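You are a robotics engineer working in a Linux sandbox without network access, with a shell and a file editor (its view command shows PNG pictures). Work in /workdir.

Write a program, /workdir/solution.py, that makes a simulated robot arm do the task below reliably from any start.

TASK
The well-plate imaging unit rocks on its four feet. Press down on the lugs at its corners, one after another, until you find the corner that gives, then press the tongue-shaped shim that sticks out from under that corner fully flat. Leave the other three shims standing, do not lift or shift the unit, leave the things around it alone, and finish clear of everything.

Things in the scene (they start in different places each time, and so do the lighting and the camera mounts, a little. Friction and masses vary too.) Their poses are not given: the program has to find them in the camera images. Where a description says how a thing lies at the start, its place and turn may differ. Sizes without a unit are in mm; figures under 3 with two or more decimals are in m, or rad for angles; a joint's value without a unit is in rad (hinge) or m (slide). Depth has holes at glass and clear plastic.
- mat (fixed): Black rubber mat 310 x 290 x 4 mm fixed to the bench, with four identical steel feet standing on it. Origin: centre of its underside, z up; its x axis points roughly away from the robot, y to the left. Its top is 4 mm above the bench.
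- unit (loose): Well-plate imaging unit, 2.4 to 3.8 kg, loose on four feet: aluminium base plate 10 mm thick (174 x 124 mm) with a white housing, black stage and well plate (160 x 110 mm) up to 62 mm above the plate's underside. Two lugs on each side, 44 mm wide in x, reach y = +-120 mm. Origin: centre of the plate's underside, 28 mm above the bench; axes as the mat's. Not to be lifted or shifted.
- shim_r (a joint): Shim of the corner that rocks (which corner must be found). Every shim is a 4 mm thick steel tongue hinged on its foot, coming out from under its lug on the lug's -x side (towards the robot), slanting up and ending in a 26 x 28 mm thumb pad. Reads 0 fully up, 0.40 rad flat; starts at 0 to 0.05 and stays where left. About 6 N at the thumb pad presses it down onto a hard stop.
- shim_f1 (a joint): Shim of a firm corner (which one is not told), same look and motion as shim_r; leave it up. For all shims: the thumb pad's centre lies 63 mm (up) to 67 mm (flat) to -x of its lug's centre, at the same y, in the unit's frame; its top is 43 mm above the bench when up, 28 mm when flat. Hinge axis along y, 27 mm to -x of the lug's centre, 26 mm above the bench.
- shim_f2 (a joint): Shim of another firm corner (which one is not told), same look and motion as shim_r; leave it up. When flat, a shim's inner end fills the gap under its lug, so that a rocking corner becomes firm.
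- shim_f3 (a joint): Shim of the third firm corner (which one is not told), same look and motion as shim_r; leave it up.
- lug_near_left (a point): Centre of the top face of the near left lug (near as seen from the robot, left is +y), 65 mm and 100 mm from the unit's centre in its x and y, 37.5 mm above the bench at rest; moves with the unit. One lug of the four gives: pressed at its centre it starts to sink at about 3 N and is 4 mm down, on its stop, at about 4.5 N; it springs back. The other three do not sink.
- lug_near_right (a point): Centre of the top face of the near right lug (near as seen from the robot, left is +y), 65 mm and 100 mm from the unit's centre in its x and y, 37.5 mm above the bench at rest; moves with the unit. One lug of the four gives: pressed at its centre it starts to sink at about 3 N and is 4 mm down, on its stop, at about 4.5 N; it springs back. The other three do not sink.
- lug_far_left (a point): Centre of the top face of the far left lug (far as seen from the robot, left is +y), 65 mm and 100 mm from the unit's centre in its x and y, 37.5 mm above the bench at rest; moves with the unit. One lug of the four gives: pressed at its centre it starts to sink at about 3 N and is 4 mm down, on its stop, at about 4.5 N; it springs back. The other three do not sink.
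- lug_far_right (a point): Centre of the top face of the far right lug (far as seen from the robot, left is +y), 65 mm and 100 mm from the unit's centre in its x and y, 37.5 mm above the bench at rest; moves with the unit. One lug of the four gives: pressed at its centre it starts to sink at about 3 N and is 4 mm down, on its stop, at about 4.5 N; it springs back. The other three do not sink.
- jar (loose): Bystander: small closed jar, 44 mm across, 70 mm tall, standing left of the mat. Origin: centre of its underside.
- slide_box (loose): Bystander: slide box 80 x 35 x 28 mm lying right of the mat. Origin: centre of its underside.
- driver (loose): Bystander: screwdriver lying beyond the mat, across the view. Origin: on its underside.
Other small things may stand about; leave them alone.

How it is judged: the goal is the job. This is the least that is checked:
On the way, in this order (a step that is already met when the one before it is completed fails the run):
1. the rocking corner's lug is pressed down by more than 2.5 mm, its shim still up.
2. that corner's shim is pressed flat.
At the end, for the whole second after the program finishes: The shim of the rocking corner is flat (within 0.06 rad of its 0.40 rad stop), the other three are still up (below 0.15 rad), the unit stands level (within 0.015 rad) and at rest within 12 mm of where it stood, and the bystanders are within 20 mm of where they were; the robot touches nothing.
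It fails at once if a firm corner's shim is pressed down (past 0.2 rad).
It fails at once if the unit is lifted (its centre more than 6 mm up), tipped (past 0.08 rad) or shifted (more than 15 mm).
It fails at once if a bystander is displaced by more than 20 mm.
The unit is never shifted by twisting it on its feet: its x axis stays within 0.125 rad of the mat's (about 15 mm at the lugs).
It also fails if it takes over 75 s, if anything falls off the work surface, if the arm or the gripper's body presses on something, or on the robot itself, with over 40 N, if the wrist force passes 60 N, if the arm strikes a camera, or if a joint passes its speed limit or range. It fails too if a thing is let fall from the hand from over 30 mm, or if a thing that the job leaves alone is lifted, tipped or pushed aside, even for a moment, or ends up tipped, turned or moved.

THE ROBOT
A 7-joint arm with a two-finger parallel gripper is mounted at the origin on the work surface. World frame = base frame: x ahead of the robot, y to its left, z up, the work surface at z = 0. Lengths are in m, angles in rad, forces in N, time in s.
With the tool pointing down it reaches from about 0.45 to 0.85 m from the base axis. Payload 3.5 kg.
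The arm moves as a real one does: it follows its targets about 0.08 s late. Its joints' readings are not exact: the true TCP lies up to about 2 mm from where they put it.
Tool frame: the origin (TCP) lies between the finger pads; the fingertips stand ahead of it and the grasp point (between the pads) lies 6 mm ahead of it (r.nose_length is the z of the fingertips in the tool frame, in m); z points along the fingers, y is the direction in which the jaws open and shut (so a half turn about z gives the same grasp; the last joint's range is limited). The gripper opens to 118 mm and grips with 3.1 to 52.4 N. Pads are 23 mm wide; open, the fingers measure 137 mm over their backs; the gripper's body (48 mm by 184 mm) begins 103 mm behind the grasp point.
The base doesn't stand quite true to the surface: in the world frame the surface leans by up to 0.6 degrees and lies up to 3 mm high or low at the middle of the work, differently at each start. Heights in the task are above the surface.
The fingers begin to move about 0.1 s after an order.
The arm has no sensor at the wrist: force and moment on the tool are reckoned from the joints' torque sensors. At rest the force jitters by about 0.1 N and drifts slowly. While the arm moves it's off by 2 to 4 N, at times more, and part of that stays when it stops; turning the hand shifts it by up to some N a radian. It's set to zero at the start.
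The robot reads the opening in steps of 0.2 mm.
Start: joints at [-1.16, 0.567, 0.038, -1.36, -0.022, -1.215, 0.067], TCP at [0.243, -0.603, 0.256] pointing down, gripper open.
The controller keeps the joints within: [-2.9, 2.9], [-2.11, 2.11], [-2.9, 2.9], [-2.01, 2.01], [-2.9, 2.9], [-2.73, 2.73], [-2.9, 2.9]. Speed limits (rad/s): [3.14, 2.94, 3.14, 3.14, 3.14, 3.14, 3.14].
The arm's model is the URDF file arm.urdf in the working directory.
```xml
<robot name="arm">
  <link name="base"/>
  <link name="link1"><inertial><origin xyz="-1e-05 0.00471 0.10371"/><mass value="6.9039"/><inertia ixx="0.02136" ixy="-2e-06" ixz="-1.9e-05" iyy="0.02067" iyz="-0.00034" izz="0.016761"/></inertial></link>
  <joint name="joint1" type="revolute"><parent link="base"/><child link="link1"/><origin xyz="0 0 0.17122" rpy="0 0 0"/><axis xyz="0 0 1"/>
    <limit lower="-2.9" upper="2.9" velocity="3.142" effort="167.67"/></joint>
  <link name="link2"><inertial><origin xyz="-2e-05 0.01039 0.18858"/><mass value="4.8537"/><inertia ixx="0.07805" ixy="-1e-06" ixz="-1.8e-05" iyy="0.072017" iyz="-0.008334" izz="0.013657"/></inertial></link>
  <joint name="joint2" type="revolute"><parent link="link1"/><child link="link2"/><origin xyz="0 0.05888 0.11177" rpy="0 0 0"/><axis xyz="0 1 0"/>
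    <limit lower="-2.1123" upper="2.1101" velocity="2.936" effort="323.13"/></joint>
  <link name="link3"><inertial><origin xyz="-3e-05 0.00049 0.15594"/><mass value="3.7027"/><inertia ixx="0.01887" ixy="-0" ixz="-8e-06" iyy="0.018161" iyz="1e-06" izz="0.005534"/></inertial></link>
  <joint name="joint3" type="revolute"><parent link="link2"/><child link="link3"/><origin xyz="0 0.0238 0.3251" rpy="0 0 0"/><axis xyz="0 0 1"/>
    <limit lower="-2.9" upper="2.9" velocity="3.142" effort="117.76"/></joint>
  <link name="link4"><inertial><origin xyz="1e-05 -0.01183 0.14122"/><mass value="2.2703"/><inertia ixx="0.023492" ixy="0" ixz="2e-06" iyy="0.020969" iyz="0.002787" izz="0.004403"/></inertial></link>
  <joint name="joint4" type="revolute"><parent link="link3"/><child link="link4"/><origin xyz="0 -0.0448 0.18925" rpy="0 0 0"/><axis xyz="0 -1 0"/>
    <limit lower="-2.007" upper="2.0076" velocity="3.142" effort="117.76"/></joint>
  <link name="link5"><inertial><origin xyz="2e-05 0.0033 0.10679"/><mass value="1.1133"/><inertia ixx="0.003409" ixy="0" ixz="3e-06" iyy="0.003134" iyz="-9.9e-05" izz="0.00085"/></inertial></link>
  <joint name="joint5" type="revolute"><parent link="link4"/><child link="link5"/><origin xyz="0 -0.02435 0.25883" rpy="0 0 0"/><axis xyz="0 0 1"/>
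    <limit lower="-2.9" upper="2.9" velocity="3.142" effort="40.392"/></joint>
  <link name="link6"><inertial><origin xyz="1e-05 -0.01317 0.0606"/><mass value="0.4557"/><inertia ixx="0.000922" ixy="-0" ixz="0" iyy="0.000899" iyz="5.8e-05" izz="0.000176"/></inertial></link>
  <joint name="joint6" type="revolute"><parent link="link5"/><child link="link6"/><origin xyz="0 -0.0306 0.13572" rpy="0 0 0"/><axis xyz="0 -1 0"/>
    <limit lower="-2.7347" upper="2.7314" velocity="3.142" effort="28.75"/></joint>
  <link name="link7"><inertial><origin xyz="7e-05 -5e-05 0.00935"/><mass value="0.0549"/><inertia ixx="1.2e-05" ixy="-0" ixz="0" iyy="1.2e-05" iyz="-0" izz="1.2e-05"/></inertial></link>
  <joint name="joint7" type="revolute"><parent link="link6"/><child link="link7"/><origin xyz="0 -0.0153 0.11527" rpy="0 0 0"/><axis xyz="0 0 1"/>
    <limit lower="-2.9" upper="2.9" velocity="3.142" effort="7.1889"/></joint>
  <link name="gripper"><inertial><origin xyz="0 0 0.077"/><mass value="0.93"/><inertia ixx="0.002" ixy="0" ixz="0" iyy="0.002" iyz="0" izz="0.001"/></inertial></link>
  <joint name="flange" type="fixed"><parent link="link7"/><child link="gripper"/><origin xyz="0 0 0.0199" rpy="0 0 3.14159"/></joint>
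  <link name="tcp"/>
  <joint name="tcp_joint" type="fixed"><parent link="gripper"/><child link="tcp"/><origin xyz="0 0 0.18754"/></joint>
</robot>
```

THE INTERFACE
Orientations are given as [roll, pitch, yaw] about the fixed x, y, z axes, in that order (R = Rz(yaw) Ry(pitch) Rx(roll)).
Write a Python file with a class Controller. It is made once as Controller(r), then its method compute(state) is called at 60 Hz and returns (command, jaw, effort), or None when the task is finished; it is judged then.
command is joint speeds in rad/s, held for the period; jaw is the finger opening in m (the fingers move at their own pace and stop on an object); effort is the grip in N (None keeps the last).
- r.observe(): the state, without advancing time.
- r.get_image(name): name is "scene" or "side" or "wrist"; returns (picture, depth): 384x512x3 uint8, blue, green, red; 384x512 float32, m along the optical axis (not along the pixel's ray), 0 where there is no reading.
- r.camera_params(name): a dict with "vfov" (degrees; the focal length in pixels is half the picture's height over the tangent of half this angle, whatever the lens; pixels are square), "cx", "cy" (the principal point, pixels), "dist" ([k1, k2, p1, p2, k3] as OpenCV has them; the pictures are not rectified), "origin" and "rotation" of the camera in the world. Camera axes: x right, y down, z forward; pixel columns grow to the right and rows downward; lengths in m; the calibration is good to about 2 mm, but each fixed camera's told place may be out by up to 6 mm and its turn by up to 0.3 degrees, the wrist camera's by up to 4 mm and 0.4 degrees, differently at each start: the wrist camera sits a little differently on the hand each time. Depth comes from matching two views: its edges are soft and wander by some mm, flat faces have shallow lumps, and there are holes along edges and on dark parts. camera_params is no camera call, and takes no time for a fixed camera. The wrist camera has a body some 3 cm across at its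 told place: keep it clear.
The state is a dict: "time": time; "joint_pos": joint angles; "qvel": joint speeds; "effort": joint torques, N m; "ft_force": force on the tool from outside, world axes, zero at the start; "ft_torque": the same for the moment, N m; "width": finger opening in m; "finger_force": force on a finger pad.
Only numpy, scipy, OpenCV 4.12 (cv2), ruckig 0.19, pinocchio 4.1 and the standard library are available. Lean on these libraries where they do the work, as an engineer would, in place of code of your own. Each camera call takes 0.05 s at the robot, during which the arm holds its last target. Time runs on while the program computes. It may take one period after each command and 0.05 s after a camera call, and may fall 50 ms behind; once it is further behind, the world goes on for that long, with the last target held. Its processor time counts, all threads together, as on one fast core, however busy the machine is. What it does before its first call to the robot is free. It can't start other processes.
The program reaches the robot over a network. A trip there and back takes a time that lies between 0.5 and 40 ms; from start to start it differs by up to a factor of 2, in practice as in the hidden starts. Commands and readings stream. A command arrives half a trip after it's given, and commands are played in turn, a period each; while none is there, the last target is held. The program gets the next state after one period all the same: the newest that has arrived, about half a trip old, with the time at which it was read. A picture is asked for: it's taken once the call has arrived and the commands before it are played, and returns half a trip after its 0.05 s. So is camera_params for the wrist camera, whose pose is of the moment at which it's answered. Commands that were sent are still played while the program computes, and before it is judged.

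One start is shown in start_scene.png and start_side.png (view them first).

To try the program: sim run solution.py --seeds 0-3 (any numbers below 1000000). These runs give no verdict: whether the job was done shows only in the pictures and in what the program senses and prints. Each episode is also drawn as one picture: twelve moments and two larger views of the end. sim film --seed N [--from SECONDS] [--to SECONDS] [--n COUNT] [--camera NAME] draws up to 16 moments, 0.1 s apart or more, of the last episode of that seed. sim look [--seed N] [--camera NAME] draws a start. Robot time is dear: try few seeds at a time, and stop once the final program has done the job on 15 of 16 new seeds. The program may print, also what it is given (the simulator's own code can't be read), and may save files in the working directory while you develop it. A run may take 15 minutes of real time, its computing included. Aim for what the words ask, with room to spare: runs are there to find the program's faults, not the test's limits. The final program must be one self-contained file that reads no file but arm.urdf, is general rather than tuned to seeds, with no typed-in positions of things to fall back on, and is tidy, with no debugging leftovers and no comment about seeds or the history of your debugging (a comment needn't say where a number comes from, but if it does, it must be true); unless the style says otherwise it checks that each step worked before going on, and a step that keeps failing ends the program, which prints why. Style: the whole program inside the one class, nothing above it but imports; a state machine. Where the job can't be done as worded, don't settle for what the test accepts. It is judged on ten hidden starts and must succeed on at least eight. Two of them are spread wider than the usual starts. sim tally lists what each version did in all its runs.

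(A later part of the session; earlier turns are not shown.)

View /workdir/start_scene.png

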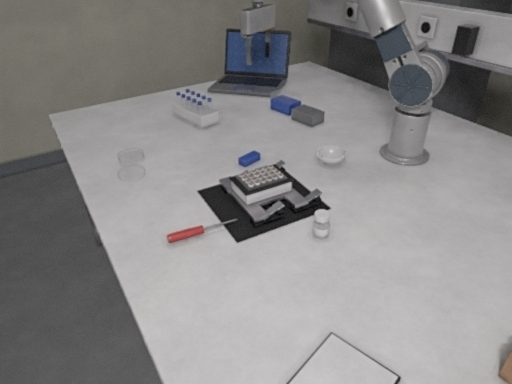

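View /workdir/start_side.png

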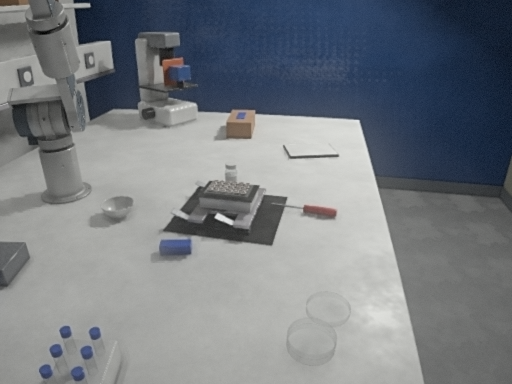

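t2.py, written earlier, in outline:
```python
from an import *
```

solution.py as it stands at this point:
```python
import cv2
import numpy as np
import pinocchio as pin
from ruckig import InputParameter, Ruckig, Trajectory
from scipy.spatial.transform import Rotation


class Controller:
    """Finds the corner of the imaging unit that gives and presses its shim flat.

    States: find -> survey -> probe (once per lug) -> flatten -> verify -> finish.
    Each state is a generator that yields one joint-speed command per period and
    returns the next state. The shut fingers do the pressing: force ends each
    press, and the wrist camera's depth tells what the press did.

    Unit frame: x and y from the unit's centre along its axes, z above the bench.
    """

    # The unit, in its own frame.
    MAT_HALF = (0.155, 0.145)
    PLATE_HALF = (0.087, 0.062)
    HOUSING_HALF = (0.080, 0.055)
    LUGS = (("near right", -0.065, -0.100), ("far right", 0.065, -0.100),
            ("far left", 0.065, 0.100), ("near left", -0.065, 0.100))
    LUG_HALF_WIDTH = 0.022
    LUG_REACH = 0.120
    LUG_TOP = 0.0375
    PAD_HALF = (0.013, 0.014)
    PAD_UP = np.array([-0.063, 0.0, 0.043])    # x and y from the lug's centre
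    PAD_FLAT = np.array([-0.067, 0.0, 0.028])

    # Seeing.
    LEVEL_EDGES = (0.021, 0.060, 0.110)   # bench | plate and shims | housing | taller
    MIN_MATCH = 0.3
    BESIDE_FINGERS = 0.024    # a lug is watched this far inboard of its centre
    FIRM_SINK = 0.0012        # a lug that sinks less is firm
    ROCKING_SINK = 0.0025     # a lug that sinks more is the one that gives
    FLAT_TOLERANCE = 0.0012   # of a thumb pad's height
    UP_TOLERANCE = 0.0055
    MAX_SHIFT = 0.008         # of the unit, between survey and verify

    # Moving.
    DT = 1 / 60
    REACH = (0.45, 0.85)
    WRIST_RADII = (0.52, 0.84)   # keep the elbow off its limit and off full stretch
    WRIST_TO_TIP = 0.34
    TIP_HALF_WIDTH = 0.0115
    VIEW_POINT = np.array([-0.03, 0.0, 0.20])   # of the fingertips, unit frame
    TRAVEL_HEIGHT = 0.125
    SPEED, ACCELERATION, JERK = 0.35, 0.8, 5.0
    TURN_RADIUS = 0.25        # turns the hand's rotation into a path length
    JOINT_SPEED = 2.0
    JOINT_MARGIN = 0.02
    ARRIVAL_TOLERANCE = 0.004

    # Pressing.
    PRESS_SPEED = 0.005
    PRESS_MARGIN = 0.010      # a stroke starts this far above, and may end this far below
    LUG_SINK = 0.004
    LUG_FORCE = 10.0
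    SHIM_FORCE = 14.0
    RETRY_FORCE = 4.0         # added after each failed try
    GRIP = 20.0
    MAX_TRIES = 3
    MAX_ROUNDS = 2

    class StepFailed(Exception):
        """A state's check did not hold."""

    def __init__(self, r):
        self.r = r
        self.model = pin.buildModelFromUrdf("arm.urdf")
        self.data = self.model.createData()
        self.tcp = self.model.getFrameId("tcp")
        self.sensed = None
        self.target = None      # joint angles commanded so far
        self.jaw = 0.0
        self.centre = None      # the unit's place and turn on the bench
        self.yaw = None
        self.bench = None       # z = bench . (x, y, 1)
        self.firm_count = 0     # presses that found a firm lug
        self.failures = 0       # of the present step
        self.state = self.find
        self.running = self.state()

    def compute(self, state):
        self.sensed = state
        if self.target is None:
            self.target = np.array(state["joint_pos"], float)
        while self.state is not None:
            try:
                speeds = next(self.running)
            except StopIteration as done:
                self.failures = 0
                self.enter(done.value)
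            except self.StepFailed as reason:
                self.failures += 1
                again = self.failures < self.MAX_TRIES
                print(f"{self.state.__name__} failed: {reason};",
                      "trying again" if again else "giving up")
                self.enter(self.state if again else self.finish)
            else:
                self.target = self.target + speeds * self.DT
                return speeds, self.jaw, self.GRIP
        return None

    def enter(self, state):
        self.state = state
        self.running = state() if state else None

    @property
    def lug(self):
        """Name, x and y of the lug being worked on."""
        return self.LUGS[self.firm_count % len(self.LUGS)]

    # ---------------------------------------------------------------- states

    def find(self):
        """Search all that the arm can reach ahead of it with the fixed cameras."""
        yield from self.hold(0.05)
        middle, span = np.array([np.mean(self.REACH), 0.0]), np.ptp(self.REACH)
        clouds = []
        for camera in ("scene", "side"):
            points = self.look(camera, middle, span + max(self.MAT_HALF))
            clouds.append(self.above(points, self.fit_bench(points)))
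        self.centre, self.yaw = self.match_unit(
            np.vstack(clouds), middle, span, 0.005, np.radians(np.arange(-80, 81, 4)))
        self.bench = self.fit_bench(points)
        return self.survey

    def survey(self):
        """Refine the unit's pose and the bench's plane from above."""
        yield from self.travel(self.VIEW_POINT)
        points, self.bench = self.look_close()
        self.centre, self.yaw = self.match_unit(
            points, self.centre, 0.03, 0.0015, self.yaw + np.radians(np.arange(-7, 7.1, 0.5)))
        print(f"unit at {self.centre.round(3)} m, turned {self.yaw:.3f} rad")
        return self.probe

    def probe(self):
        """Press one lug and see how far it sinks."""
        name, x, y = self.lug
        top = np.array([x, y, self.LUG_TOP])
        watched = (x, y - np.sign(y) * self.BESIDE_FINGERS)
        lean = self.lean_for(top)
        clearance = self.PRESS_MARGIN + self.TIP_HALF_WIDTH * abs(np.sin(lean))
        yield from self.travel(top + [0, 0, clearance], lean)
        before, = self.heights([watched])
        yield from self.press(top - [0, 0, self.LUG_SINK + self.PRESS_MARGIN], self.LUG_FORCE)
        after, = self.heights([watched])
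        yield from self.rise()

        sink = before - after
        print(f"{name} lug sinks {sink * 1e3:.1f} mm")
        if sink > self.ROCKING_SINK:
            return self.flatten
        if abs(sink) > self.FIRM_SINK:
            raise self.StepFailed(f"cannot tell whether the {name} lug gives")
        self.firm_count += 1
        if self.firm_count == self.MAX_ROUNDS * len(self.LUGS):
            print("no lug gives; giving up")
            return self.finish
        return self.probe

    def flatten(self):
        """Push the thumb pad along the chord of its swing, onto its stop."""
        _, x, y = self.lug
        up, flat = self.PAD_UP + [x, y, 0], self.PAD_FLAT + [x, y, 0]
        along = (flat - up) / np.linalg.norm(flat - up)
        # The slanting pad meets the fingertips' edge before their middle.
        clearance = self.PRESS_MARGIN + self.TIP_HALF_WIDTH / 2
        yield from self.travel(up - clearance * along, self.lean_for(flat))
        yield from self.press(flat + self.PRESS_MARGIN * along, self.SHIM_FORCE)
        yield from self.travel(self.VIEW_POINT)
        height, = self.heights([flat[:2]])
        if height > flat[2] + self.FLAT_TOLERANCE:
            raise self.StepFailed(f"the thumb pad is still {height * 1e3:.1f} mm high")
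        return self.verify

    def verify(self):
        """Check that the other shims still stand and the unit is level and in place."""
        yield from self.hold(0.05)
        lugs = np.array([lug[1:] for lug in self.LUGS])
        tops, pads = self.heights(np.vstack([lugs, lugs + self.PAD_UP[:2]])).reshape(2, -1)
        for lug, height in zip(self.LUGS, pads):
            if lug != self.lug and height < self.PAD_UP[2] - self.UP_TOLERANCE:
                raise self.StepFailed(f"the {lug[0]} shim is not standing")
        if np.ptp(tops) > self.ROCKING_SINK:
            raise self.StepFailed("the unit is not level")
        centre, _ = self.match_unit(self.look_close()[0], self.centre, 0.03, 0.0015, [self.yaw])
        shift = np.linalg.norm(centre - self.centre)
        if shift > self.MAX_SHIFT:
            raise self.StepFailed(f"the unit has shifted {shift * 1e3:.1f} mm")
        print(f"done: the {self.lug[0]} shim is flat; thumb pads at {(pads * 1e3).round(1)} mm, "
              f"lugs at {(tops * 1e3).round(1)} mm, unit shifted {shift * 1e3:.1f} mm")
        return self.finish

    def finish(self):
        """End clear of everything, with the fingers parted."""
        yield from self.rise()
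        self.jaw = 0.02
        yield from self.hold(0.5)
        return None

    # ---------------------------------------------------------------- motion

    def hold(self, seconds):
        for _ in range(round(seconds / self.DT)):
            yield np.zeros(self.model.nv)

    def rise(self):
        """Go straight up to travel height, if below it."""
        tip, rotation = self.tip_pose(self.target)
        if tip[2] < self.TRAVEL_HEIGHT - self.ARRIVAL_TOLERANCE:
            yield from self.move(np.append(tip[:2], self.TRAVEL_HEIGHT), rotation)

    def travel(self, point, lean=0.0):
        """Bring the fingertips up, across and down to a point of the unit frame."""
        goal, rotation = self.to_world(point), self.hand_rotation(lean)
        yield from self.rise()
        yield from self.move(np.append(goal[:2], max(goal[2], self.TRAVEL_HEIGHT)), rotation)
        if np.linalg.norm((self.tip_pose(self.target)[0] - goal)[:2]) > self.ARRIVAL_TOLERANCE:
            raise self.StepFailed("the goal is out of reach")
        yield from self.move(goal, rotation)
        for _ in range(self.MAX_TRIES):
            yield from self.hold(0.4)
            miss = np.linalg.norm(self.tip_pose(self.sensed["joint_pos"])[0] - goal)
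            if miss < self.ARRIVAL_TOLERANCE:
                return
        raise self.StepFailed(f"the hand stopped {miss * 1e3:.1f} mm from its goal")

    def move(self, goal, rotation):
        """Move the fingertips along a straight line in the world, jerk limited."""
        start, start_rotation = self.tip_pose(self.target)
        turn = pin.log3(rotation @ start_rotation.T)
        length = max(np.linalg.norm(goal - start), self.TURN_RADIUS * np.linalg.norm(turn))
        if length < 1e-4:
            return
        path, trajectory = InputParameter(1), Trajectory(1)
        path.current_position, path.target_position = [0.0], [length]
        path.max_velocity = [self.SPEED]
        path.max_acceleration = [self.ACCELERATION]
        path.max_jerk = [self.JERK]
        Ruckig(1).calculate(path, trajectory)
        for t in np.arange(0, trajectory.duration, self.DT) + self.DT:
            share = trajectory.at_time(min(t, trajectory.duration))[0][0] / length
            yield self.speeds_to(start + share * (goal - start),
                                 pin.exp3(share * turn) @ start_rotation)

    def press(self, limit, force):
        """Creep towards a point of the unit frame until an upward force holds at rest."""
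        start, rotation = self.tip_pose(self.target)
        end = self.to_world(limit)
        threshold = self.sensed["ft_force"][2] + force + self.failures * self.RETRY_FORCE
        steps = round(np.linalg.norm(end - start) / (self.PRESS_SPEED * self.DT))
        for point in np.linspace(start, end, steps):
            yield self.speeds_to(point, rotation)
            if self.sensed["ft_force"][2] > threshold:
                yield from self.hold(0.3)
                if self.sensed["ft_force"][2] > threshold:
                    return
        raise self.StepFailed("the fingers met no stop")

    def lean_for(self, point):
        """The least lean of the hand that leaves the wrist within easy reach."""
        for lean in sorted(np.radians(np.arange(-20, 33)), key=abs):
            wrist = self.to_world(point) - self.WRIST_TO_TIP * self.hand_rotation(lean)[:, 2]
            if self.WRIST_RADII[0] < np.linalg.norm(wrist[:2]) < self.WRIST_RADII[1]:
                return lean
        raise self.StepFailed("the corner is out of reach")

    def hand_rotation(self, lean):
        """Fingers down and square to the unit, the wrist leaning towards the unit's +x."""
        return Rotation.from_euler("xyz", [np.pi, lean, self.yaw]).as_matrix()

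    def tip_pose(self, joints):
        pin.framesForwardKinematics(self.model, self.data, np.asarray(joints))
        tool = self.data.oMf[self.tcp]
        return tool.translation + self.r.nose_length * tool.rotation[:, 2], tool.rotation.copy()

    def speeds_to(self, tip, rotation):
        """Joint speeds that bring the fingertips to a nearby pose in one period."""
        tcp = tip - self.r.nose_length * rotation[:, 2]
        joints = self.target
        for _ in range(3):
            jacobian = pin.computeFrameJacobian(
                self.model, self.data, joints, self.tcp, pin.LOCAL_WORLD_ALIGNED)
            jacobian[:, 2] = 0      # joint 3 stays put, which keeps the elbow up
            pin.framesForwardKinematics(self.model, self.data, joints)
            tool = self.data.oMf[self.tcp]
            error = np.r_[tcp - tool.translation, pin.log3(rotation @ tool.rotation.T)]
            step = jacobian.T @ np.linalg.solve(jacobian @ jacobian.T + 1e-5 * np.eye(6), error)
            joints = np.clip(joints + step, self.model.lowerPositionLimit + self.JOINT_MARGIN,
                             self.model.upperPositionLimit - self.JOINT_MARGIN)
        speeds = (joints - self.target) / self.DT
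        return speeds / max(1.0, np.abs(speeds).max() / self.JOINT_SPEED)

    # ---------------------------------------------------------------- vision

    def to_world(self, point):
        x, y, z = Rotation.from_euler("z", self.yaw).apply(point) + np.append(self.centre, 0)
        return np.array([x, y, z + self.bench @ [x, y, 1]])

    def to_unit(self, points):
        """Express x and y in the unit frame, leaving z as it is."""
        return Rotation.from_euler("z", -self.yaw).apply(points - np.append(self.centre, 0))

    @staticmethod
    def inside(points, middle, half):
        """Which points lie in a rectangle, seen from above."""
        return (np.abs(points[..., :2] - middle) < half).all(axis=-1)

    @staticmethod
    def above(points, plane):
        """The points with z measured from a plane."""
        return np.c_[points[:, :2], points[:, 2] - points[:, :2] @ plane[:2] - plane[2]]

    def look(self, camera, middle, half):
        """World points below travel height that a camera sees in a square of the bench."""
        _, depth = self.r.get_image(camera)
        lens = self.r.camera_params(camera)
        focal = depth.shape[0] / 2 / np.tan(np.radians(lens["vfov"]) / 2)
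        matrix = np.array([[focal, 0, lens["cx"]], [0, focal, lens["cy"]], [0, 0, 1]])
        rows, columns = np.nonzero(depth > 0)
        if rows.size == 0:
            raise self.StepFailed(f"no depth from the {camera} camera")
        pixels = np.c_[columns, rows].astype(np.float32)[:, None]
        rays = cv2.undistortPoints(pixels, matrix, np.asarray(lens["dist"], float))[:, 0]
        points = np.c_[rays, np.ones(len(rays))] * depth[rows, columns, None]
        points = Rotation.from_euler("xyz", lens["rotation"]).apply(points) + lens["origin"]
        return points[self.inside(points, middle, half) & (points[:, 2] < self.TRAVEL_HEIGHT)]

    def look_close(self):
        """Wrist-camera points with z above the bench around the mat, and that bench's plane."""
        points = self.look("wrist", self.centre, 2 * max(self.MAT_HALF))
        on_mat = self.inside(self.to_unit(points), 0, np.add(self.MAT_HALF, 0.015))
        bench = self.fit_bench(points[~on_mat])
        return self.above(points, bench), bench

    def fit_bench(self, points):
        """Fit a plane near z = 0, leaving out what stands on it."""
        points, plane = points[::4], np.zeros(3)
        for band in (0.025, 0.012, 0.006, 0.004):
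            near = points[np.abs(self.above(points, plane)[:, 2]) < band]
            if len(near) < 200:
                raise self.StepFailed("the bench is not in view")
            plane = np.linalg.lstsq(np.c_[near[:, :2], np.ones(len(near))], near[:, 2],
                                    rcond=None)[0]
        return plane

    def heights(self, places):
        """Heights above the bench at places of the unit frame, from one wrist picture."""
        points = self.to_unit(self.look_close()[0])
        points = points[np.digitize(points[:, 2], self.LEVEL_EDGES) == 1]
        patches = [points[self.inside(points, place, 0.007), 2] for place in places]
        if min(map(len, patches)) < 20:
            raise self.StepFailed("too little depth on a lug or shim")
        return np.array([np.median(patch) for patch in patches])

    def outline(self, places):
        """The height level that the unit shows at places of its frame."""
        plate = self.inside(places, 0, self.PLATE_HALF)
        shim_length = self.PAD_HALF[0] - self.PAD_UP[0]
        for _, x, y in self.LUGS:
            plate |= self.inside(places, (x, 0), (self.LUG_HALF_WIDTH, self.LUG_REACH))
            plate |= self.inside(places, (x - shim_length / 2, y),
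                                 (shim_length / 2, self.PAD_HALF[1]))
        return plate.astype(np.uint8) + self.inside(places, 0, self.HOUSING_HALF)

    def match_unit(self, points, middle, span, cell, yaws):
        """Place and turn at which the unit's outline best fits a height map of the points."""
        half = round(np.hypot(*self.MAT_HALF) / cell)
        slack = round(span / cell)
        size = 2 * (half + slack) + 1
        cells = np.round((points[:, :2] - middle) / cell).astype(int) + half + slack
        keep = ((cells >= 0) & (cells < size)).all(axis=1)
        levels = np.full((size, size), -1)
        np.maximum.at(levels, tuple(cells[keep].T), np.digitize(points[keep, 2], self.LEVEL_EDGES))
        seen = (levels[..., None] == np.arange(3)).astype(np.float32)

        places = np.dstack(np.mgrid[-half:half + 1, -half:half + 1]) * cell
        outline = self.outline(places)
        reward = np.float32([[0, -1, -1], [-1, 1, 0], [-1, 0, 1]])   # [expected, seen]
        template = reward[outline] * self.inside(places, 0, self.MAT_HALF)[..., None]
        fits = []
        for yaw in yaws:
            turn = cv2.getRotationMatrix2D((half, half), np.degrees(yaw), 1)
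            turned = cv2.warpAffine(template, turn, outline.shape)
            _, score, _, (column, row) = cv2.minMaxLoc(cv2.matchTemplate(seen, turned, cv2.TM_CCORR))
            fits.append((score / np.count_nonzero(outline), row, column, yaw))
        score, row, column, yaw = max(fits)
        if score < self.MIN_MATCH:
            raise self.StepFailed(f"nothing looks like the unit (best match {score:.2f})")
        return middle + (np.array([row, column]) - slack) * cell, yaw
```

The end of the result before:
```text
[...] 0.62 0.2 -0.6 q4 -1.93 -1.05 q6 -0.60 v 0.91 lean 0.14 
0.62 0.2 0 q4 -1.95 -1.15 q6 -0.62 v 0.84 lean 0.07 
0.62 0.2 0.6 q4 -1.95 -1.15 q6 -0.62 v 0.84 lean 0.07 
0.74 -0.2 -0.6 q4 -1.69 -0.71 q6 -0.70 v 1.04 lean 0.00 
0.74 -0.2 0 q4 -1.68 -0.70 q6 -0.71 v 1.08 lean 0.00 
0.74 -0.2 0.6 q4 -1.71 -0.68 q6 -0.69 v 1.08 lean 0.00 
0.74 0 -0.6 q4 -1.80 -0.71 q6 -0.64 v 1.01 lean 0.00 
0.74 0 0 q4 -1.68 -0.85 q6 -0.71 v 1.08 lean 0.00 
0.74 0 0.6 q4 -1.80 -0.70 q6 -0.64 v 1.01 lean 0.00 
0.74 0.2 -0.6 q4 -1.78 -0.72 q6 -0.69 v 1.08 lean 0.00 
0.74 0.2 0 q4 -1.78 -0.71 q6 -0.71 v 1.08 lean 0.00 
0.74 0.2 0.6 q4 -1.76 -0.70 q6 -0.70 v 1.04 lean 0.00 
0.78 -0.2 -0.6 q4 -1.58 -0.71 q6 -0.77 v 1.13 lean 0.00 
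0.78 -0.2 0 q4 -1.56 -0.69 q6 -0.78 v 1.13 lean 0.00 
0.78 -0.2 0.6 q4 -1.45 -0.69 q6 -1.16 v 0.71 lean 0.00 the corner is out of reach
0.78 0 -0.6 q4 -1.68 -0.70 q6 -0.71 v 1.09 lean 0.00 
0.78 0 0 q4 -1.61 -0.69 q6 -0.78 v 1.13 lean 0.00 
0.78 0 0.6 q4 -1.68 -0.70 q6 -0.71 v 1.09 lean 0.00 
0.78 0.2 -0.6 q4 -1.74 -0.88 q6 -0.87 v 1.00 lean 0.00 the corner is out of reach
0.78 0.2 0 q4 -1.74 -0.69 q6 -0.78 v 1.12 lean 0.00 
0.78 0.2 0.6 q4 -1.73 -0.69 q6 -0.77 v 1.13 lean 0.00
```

```bash
cd /workdir; cat > wrap.txt <<'E'

Base=Controller
class Controller(Base):
    def __init__(s,r):
        s.log=[];s.pics=[];outer=s
        class P:
            nose_length=r.nose_length
            def get_image(p,n): p.i=r.get_image(n);return p.i
            def camera_params(p,n): c=r.camera_params(n);outer.pics.append((outer.state.__name__,n,*p.i,c));return c
        super().__init__(P())
    def compute(s,st):
        o=super().compute(st)
        if o is None:
            import pickle;pickle.dump((s.log,s.pics,(s.centre,s.yaw,s.bench)),open('data/s%d.pkl'%int(s.pics[0][4]['origin'][0]*1e6),'wb'))
        else: s.log.append((s.state.__name__,st['time'],s.tip_pose(s.target)[0],s.tip_pose(st['joint_pos'])[0],st['ft_force']))
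        return o
E
cat solution.py wrap.txt > dev.py; sim run dev.py --seeds 1-4
```

```text
seed 1: ran (44.23 s, 0.62 s of it while the program computed)
  peaks (forces smoothed over 0.04 s; joint_speed as a share of its limit): {'wrist_N': 16.3, 'joint_speed': 0.24}
  printed:
    unit at [0.579 0.048] m, turned 0.201 rad
    near right lug sinks 0.2 mm
    far right lug sinks 0.1 mm
    far left lug sinks 0.1 mm
    near left lug sinks 3.5 mm
    done: the near left shim is flat; thumb pads at [41.8 40.8 42.3 27.8] mm, lugs at [37.6 37.5 37.2 37.2] mm, unit shifted 0.0 mm
seed 2: ran (23.07 s, 0.64 s of it while the program computed)
  peaks (forces smoothed over 0.04 s; joint_speed as a share of its limit): {'wrist_N': 16.42, 'joint_speed': 0.21}
  printed:
    unit at [ 0.626 -0.084] m, turned -0.183 rad
    near right lug sinks 3.4 mm
    done: the near right shim is flat; thumb pads at [27.6 40.5 41.5 40.8] mm, lugs at [37.5 37.8 38.  37.6] mm, unit shifted 0.0 mm
seed 3: ran (37.49 s, 0.63 s of it while the program computed)
  peaks (forces smoothed over 0.04 s; joint_speed as a share of its limit): {'wrist_N': 15.96, 'joint_speed': 0.23}
  printed:
    unit at [0.56  0.004] m, turned 0.035 rad
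    near right lug sinks 0.3 mm
    far right lug sinks 0.3 mm
    far left lug sinks 3.5 mm
    done: the far left shim is flat; thumb pads at [41.3 40.7 27.  41.9] mm, lugs at [37.3 37.6 37.  37.1] mm, unit shifted 1.5 mm
seed 4: ran (21.71 s, 0.63 s of it while the program computed)
  peaks (forces smoothed over 0.04 s; joint_speed as a share of its limit): {'wrist_N': 16.81, 'joint_speed': 0.22}
  printed:
    unit at [ 0.566 -0.077] m, turned -0.183 rad
    near right lug sinks 3.6 mm
    done: the near right shim is flat; thumb pads at [27.3 40.9 41.4 41.9] mm, lugs at [37.1 37.5 37.6 37.3] mm, unit shifted 0.0 mm
seed 1 drawn, picture: /workdir/pics/film_9_1.png
seed 2 drawn, picture: /workdir/pics/film_9_2.png
seed 3 drawn, picture: /workdir/pics/film_9_3.png
seed 4 drawn, picture: /workdir/pics/film_9_4.png
4 run
```

```bash
cd /workdir; cat > t5.py <<'E'
from t2 import *
import os,sys
A=[];B=[]
for f in sorted(glob.glob('data/s*.pkl'),key=os.path.getmtime):
    log,pics,pose=pickle.load(open(f,'rb'))
    L=[l for l in log if l[0]=='flatten'];z=np.array([l[3][2] for l in L])*1e3;F=np.array([l[4] for l in L])
    A.append(plot([z,z,z],[F[:,2],F[:,0],F[:,1]],(20,62),(-10,20)));B.append(pics[-1][2])
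cv2.imwrite('pics/z.png',cv2.vconcat([cv2.hconcat(A),cv2.hconcat(B)]))
E
python3 t5.py; sim film --seed 4 --from 11 --to 20 --n 12 --camera wrist
```

View /workdir/pics/z.png

View /workdir/pics/film_9_4.png

```text
picture: /workdir/pics/part_0_4.png
```

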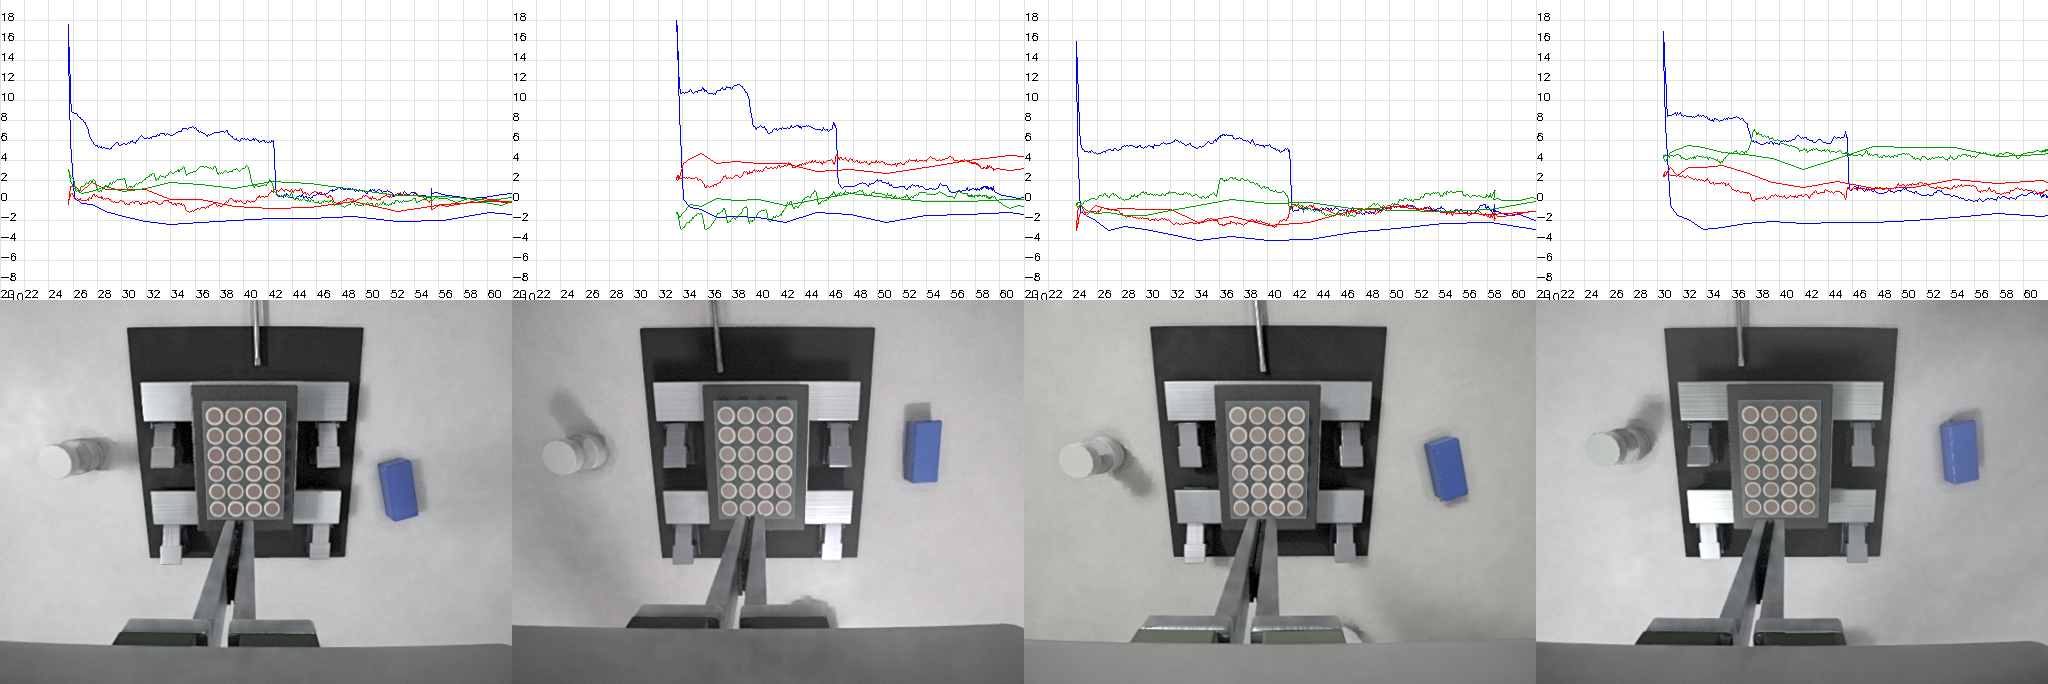

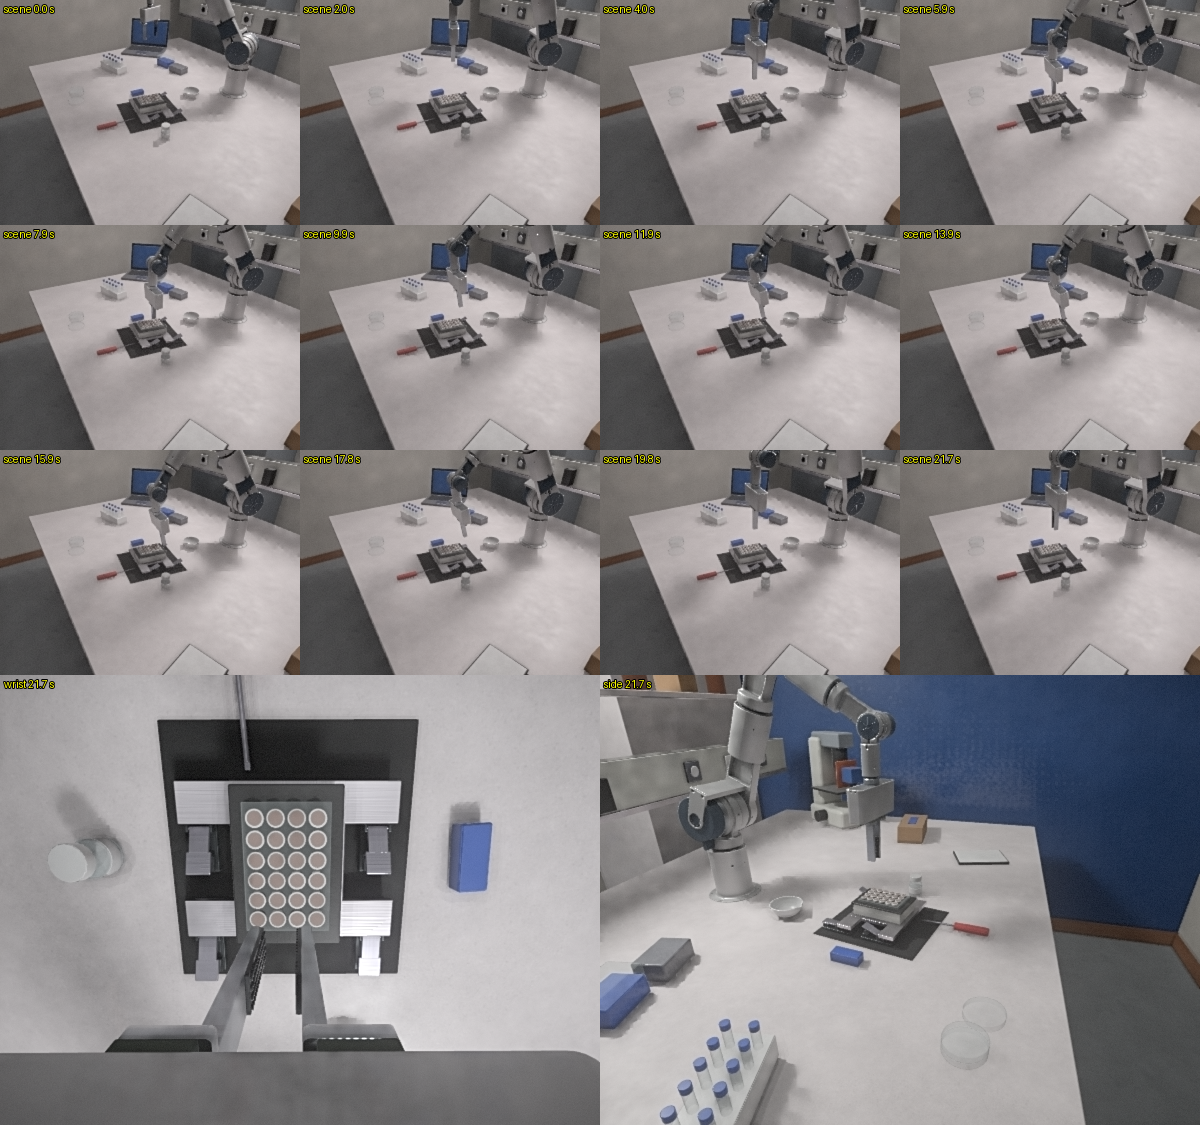

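View /workdir/pics/part_0_4.png

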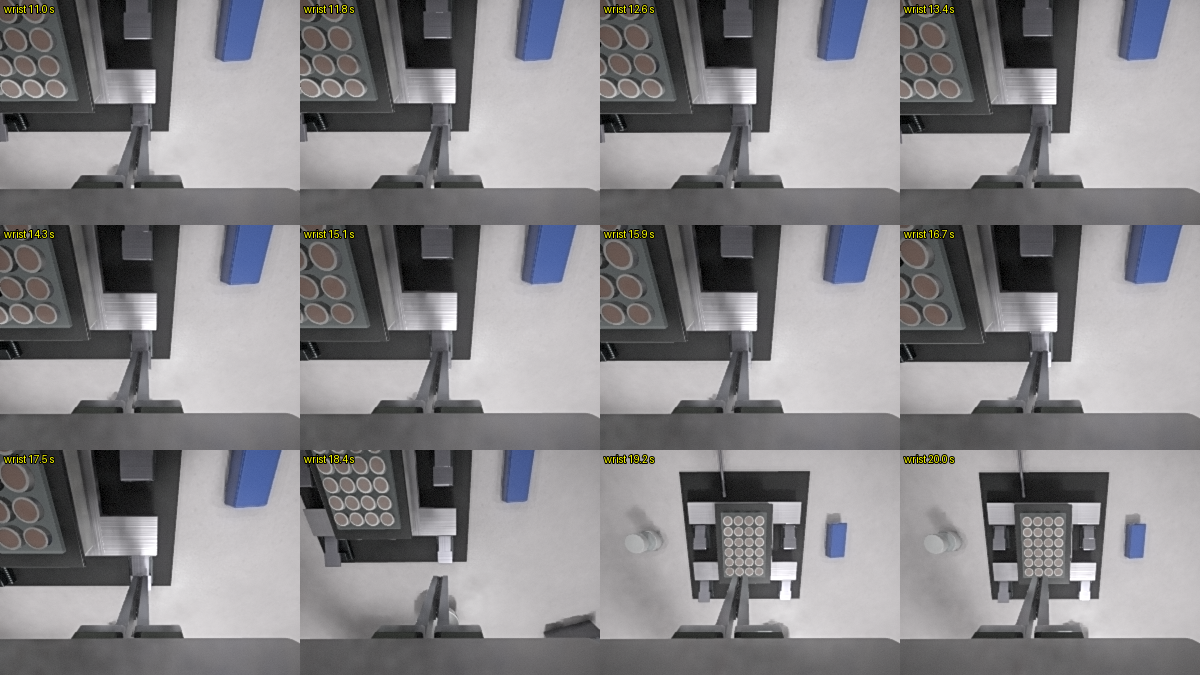

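```bash
cd /workdir; python3 - <<'E'
s=open('solution.py').read()
s=s.replace("SHIM_FORCE = 14.0","SHIM_FORCE = 16.0").replace("FLAT_TOLERANCE = 0.0012","FLAT_TOLERANCE = 0.0009")
s=s.replace("""        yield from self.travel(up - clearance * along, self.lean_for(flat))
        yield from self.press(flat + self.PRESS_MARGIN * along, self.SHIM_FORCE)
""","""        # Leaning fingertips end up on their edge nearest the hinge, so they aim further out.
        lean = self.lean_for(flat)
        offset = np.array([-self.TIP_HALF_WIDTH / 3 if lean > 0 else 0.0, 0, 0])
        yield from self.travel(up + offset - clearance * along, lean)
        yield from self.press(flat + offset + self.PRESS_MARGIN * along, self.SHIM_FORCE)
""")
s=s.replace("""            clouds.append(self.above(points, self.fit_bench(points)))
""","""            self.bench = self.fit_bench(points)
            clouds.append(self.above(points, self.bench))
""").replace("""        self.bench = self.fit_bench(points)
        return self.survey""","        return self.survey")
open('solution.py','w').write(s)
E
sim run solution.py --seeds 100-105
```

```text
seed 100: ran (36.15 s, 0.62 s of it while the program computed)
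  peaks (forces smoothed over 0.04 s; joint_speed as a share of its limit): {'wrist_N': 17.67, 'joint_speed': 0.26}
  printed:
    unit at [ 0.616 -0.064] m, turned -0.209 rad
    near right lug sinks 0.4 mm
    far right lug sinks 0.1 mm
    far left lug sinks 3.6 mm
    done: the far left shim is flat; thumb pads at [42.5 42.7 27.8 40.9] mm, lugs at [38.1 37.6 37.2 37.8] mm, unit shifted 0.0 mm
seed 101: ran (37.37 s, 0.63 s of it while the program computed)
  peaks (forces smoothed over 0.04 s; joint_speed as a share of its limit): {'wrist_N': 18.22, 'joint_speed': 0.26}
  printed:
    unit at [0.621 0.08 ] m, turned 0.044 rad
    near right lug sinks 0.2 mm
    far right lug sinks 0.3 mm
    far left lug sinks 3.5 mm
    done: the far left shim is flat; thumb pads at [41.9 42.4 27.7 41.8] mm, lugs at [37.9 37.3 37.2 37.8] mm, unit shifted 0.0 mm
seed 102: ran (27.4 s, 0.68 s of it while the program computed)
  peaks (forces smoothed over 0.04 s; joint_speed as a share of its limit): {'wrist_N': 19.76, 'joint_speed': 0.25}
  printed:
    unit at [ 0.516 -0.015] m, turned -0.087 rad
    near right lug sinks 0.1 mm
    far right lug sinks 3.4 mm
    done: the far right shim is flat; thumb pads at [43.1 27.9 42.6 41.8] mm, lugs at [37.8 37.6 37.6 37.6] mm, unit shifted 1.5 mm
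seed 103: ran (29.92 s, 0.7 s of it while the program computed)
  peaks (forces smoothed over 0.04 s; joint_speed as a share of its limit): {'wrist_N': 18.74, 'joint_speed': 0.24}
  printed:
    unit at [ 0.604 -0.1  ] m, turned 0.157 rad
    near right lug sinks 0.1 mm
    far right lug sinks 3.4 mm
    done: the far right shim is flat; thumb pads at [41.4 27.7 41.4 40.9] mm, lugs at [37.3 37.4 37.7 37.4] mm, unit shifted 0.0 mm
seed 104: ran (41.88 s, 0.57 s of it while the program computed)
  peaks (forces smoothed over 0.04 s; joint_speed as a share of its limit): {'wrist_N': 19.62, 'joint_speed': 0.24}
  printed:
    unit at [0.585 0.007] m, turned -0.166 rad
    near right lug sinks 0.2 mm
    far right lug sinks 0.1 mm
    far left lug sinks 0.3 mm
    near left lug sinks 3.5 mm
    done: the near left shim is flat; thumb pads at [42.  42.4 41.8 27.3] mm, lugs at [37.5 37.8 37.7 37.4] mm, unit shifted 1.5 mm
seed 105: ran (43.59 s, 0.59 s of it while the program computed)
  peaks (forces smoothed over 0.04 s; joint_speed as a share of its limit): {'wrist_N': 20.14, 'joint_speed': 0.26}
  printed:
    unit at [0.536 0.148] m, turned 0.000 rad
    near right lug sinks -0.1 mm
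    far right lug sinks 0.1 mm
    far left lug sinks 0.4 mm
    near left lug sinks 3.4 mm
    done: the near left shim is flat; thumb pads at [42.1 42.6 42.4 27. ] mm, lugs at [37.2 37.5 37.1 37.1] mm, unit shifted 0.0 mm
seed 100 drawn, picture: /workdir/pics/film_15_100.png
seed 101 drawn, picture: /workdir/pics/film_15_101.png
seed 102 drawn, picture: /workdir/pics/film_15_102.png
seed 103 drawn, picture: /workdir/pics/film_15_103.png
seed 104 drawn, picture: /workdir/pics/film_15_104.png
seed 105 drawn, picture: /workdir/pics/film_15_105.png
6 run
```

```bash
cd /workdir; cat > t6.py <<'E'
import numpy as np
from solution import Controller
class R: nose_length=.017
q0=np.array([-1.16,0.567,0.038,-1.36,-0.022,-1.215,0.067])
for cx in(.46,.48,.5,.72):
  for cy in(-.18,0,.18):
    for a in(-.35,0,.35):
        C=Controller(R());C.centre=np.array([cx,cy]);C.yaw=a;C.bench=np.zeros(3);C.target=q0.copy();Q=[];V=[];Ls=[];Z=[]
        def run(g):
            for v in g:
                C.target=C.target+v/60;C.sensed=dict(joint_pos=C.target);Q.append(C.target);V.append(v)
                p,M=C.tip_pose(C.target);Z.append(min((p+M@[.024,s*.092,-.114])[2] for s in(-1,1)))
        try:
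            run(C.travel(C.VIEW_POINT))
            for n,x,y in C.LUGS:
                p=np.array([x,y,.0375]);run(C.travel(p-[0,0,.005],C.lean_for(p)))
            for n,x,y in C.LUGS:
                p=C.PAD_FLAT+[x,y,0];Ls.append(C.lean_for(p));run(C.travel(p+[-.004,0,.01*np.sin(Ls[-1])],Ls[-1]));run(C.travel(C.VIEW_POINT))
            e=''
        except C.StepFailed as x:e=x
        Q=np.array(Q);print(cx,cy,a,'q4 %.3f acc %.1f lean %.0f body z %.3f'%(Q[:,3].min(),abs(np.diff(V,axis=0)).max()*60,np.degrees(max(Ls+[0])),min(Z)),e)
E
python3 t6.py
```

View /workdir/pics/film_15_105.png

```text
0.46 -0.18 -0.35 q4 -1.966 acc 1.9 lean 27 body z 0.123 
0.46 -0.18 0 q4 -1.982 acc 2.1 lean 19 body z 0.130 the corner is out of reach
0.46 -0.18 0.35 q4 -1.976 acc 3.0 lean 18 body z 0.121 the corner is out of reach
0.46 0 -0.35 q4 -1.987 acc 14.1 lean 0 body z 0.320 the goal is out of reach
0.46 0 0 q4 -1.987 acc 15.6 lean 0 body z 0.322 the goal is out of reach
0.46 0 0.35 q4 -1.987 acc 9.4 lean 0 body z 0.320 the goal is out of reach
0.46 0.18 -0.35 q4 -1.987 acc 18.4 lean 0 body z 0.121 the corner is out of reach
0.46 0.18 0 q4 -1.987 acc 12.7 lean 0 body z 0.130 the corner is out of reach
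0.46 0.18 0.35 q4 -1.987 acc 23.4 lean 27 body z 0.123 
0.48 -0.18 -0.35 q4 -1.959 acc 1.9 lean 23 body z 0.127 
0.48 -0.18 0 q4 -1.970 acc 1.9 lean 30 body z 0.120 
0.48 -0.18 0.35 q4 -1.968 acc 2.6 lean 14 body z 0.126 the corner is out of reach
0.48 0 -0.35 q4 -1.987 acc 7.3 lean 0 body z 0.128 the corner is out of reach
0.48 0 0 q4 -1.987 acc 8.1 lean 29 body z 0.121 
0.48 0 0.35 q4 -1.987 acc 7.7 lean 23 body z 0.127 the corner is out of reach
0.48 0.18 -0.35 q4 -1.987 acc 21.0 lean 0 body z 0.126 the corner is out of reach
0.48 0.18 0 q4 -1.987 acc 17.6 lean 30 body z 0.120 
0.48 0.18 0.35 q4 -1.987 acc 17.4 lean 23 body z 0.127 
0.5 -0.18 -0.35 q4 -1.953 acc 1.9 lean 20 body z 0.130 
0.5 -0.18 0 q4 -1.971 acc 2.1 lean 26 body z 0.124 
0.5 -0.18 0.35 q4 -1.962 acc 2.9 lean 10 body z 0.130 the corner is out of reach
0.5 0 -0.35 q4 -1.978 acc 2.1 lean 32 body z 0.117 
0.5 0 0 q4 -1.975 acc 1.9 lean 25 body z 0.125 
0.5 0 0.35 q4 -1.971 acc 1.9 lean 32 body z 0.117 
0.5 0.18 -0.35 q4 -1.987 acc 12.0 lean 0 body z 0.130 the corner is out of reach
0.5 0.18 0 q4 -1.987 acc 13.3 lean 26 body z 0.124 
0.5 0.18 0.35 q4 -1.987 acc 11.8 lean 20 body z 0.130 
0.72 -0.18 -0.35 q4 -1.708 acc 4.2 lean 0 body z 0.142 
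0.72 -0.18 0 q4 -1.746 acc 4.3 lean 0 body z 0.142 
0.72 -0.18 0.35 q4 -1.793 acc 3.4 lean 0 body z 0.142 
0.72 0 -0.35 q4 -1.832 acc 3.8 lean 0 body z 0.142 
0.72 0 0 q4 -1.737 acc 3.6 lean 0 body z 0.142 
0.72 0 0.35 q4 -1.832 acc 3.8 lean 0 body z 0.142 
0.72 0.18 -0.35 q4 -1.793 acc 3.3 lean 0 body z 0.142 
0.72 0.18 0 q4 -1.787 acc 4.3 lean 0 body z 0.142 
0.72 0.18 0.35 q4 -1.779 acc 4.2 lean 0 body z 0.142
```

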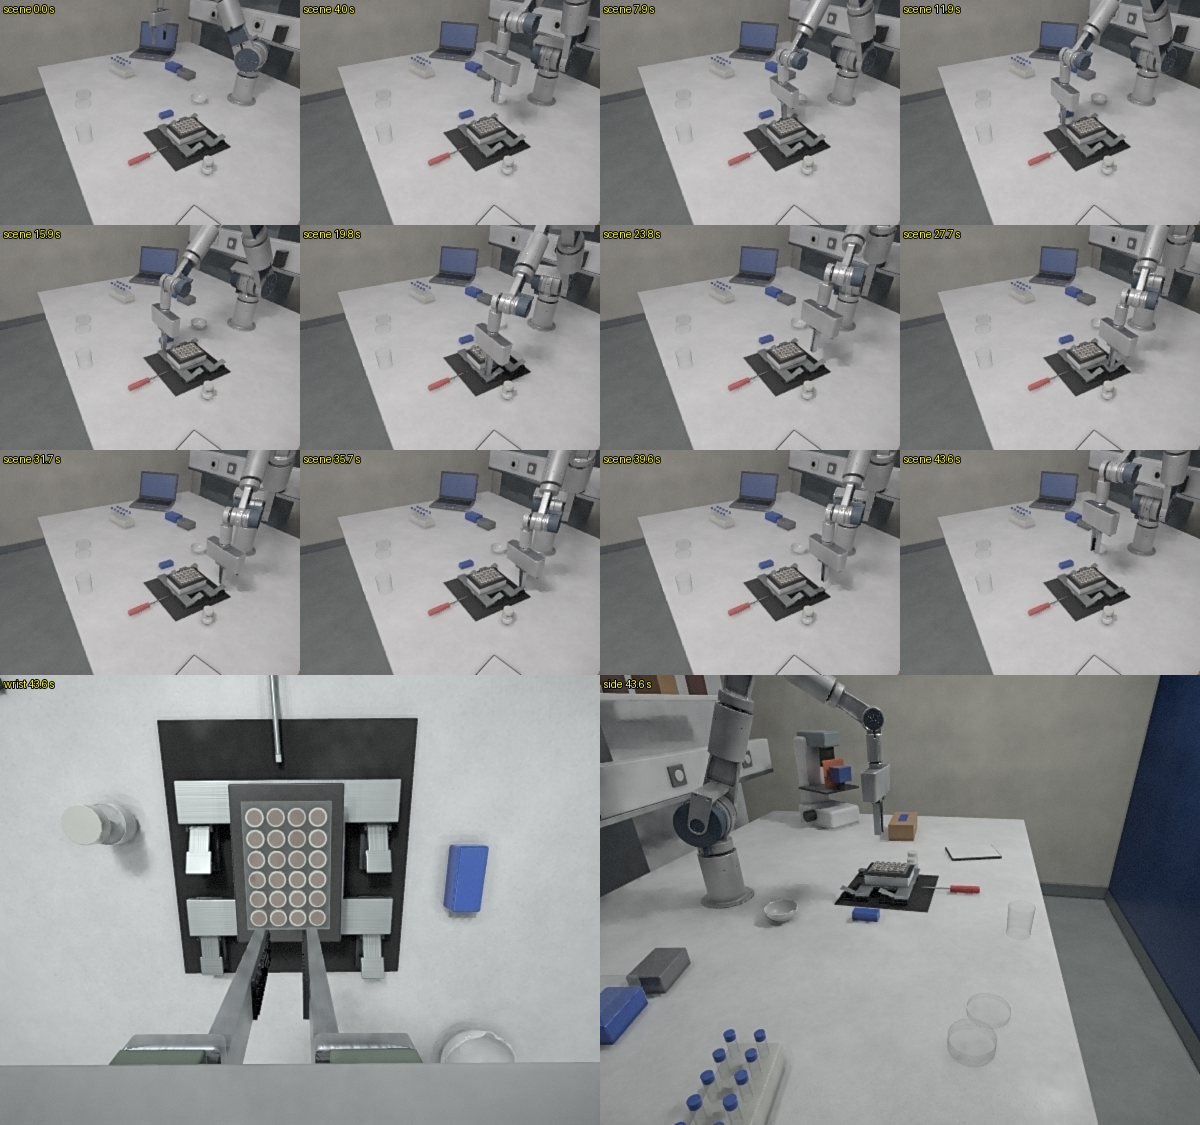

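```bash
cd /workdir; python3 - <<'E'
s=open('solution.py').read()
def rep(a,b):
    global s
    assert a in s,a
    s=s.replace(a,b)
rep("""    WRIST_RADII = (0.52, 0.84)   # keep the elbow off its limit and off full stretch
""","""    SHOULDER = np.array([0.0, 0.0, 0.283])
    WRIST_RANGE = (0.52, 0.85)   # from the shoulder: elbow off its limit and off full stretch
    LEANS = np.radians(np.arange(-20, 41))   # at which the gripper's body clears the unit
""")
rep("""        for lean in sorted(np.radians(np.arange(-20, 33)), key=abs):""","""        for lean in sorted(self.LEANS, key=abs):""")
rep("self.WRIST_RADII[0] < np.linalg.norm(wrist[:2]) < self.WRIST_RADII[1]","self.WRIST_RANGE[0] < np.linalg.norm(wrist - self.SHOULDER) < self.WRIST_RANGE[1]")
rep('"the corner is out of reach"','"no lean of the hand reaches the goal"')
rep("self.travel(self.VIEW_POINT)","self.travel(self.VIEW_POINT, self.lean_for(self.VIEW_POINT))")
rep("def travel(self, point, lean=0.0)","def travel(self, point, lean)")
rep('''"""Move the fingertips along a straight line in the world, jerk limited."""
        start, start_rotation = self.tip_pose(self.target)
''','''"""Move the fingertips to a world point, jerk limited, swinging round the base."""
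        start, start_rotation = self.tip_pose(self.target)
        first, last = (np.array([np.hypot(x, y), np.arctan2(y, x), z]) for x, y, z in (start, goal))
''')
rep("""            yield self.speeds_to(start + share * (goal - start),
""","""            radius, bearing, z = first + share * (last - first)
            yield self.speeds_to(np.array([radius * np.cos(bearing), radius * np.sin(bearing), z]),
""")
open('solution.py','w').write(s)
E
sed -i 's/C.travel(C.VIEW_POINT)/C.travel(C.VIEW_POINT,C.lean_for(C.VIEW_POINT))/g' t6.py; python3 t6.py
```

```text
0.46 -0.18 -0.35 q4 -1.979 acc 1.9 lean 26 body z 0.124 
0.46 -0.18 0 q4 -1.987 acc 3.6 lean 18 body z 0.131 the hand stopped 4.4 mm from its goal
0.46 -0.18 0.35 q4 -1.987 acc 3.0 lean 17 body z 0.122 no lean of the hand reaches the goal
0.46 0 -0.35 q4 -1.962 acc 2.5 lean 40 body z 0.106 
0.46 0 0 q4 -1.971 acc 1.9 lean 33 body z 0.116 
0.46 0 0.35 q4 -1.987 acc 4.9 lean 26 body z 0.124 the hand stopped 6.9 mm from its goal
0.46 0.18 -0.35 q4 -1.956 acc 3.7 lean 0 body z 0.122 no lean of the hand reaches the goal
0.46 0.18 0 q4 -1.956 acc 2.6 lean 33 body z 0.116 
0.46 0.18 0.35 q4 -1.975 acc 1.9 lean 26 body z 0.124 
0.48 -0.18 -0.35 q4 -1.973 acc 1.9 lean 22 body z 0.128 
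0.48 -0.18 0 q4 -1.982 acc 1.9 lean 29 body z 0.121 
0.48 -0.18 0.35 q4 -1.987 acc 3.2 lean 38 body z 0.110 the hand stopped 6.7 mm from its goal
0.48 0 -0.35 q4 -1.955 acc 2.4 lean 36 body z 0.112 
0.48 0 0 q4 -1.968 acc 1.9 lean 29 body z 0.121 
0.48 0 0.35 q4 -1.987 acc 2.4 lean 36 body z 0.112 
0.48 0.18 -0.35 q4 -1.957 acc 3.7 lean 38 body z 0.109 
0.48 0.18 0 q4 -1.967 acc 2.7 lean 29 body z 0.121 
0.48 0.18 0.35 q4 -1.977 acc 1.9 lean 22 body z 0.128 
0.5 -0.18 -0.35 q4 -1.967 acc 1.9 lean 19 body z 0.131 
0.5 -0.18 0 q4 -1.983 acc 2.1 lean 25 body z 0.125 
0.5 -0.18 0.35 q4 -1.987 acc 5.1 lean 33 body z 0.117 the hand stopped 7.1 mm from its goal
0.5 0 -0.35 q4 -1.966 acc 2.6 lean 32 body z 0.117 
0.5 0 0 q4 -1.972 acc 1.9 lean 25 body z 0.125 
0.5 0 0.35 q4 -1.983 acc 1.9 lean 32 body z 0.117 
0.5 0.18 -0.35 q4 -1.950 acc 3.2 lean 33 body z 0.116 
0.5 0.18 0 q4 -1.963 acc 2.8 lean 25 body z 0.125 
0.5 0.18 0.35 q4 -1.965 acc 1.9 lean 19 body z 0.131 
0.72 -0.18 -0.35 q4 -1.708 acc 4.2 lean 0 body z 0.142 
0.72 -0.18 0 q4 -1.746 acc 4.3 lean 0 body z 0.142 
0.72 -0.18 0.35 q4 -1.793 acc 3.5 lean 0 body z 0.142 
0.72 0 -0.35 q4 -1.832 acc 3.7 lean 0 body z 0.142 
0.72 0 0 q4 -1.737 acc 3.6 lean 0 body z 0.142 
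0.72 0 0.35 q4 -1.832 acc 3.7 lean 0 body z 0.142 
0.72 0.18 -0.35 q4 -1.793 acc 3.5 lean 0 body z 0.142 
0.72 0.18 0 q4 -1.746 acc 4.3 lean 0 body z 0.142 
0.72 0.18 0.35 q4 -1.708 acc 4.2 lean 0 body z 0.142
```

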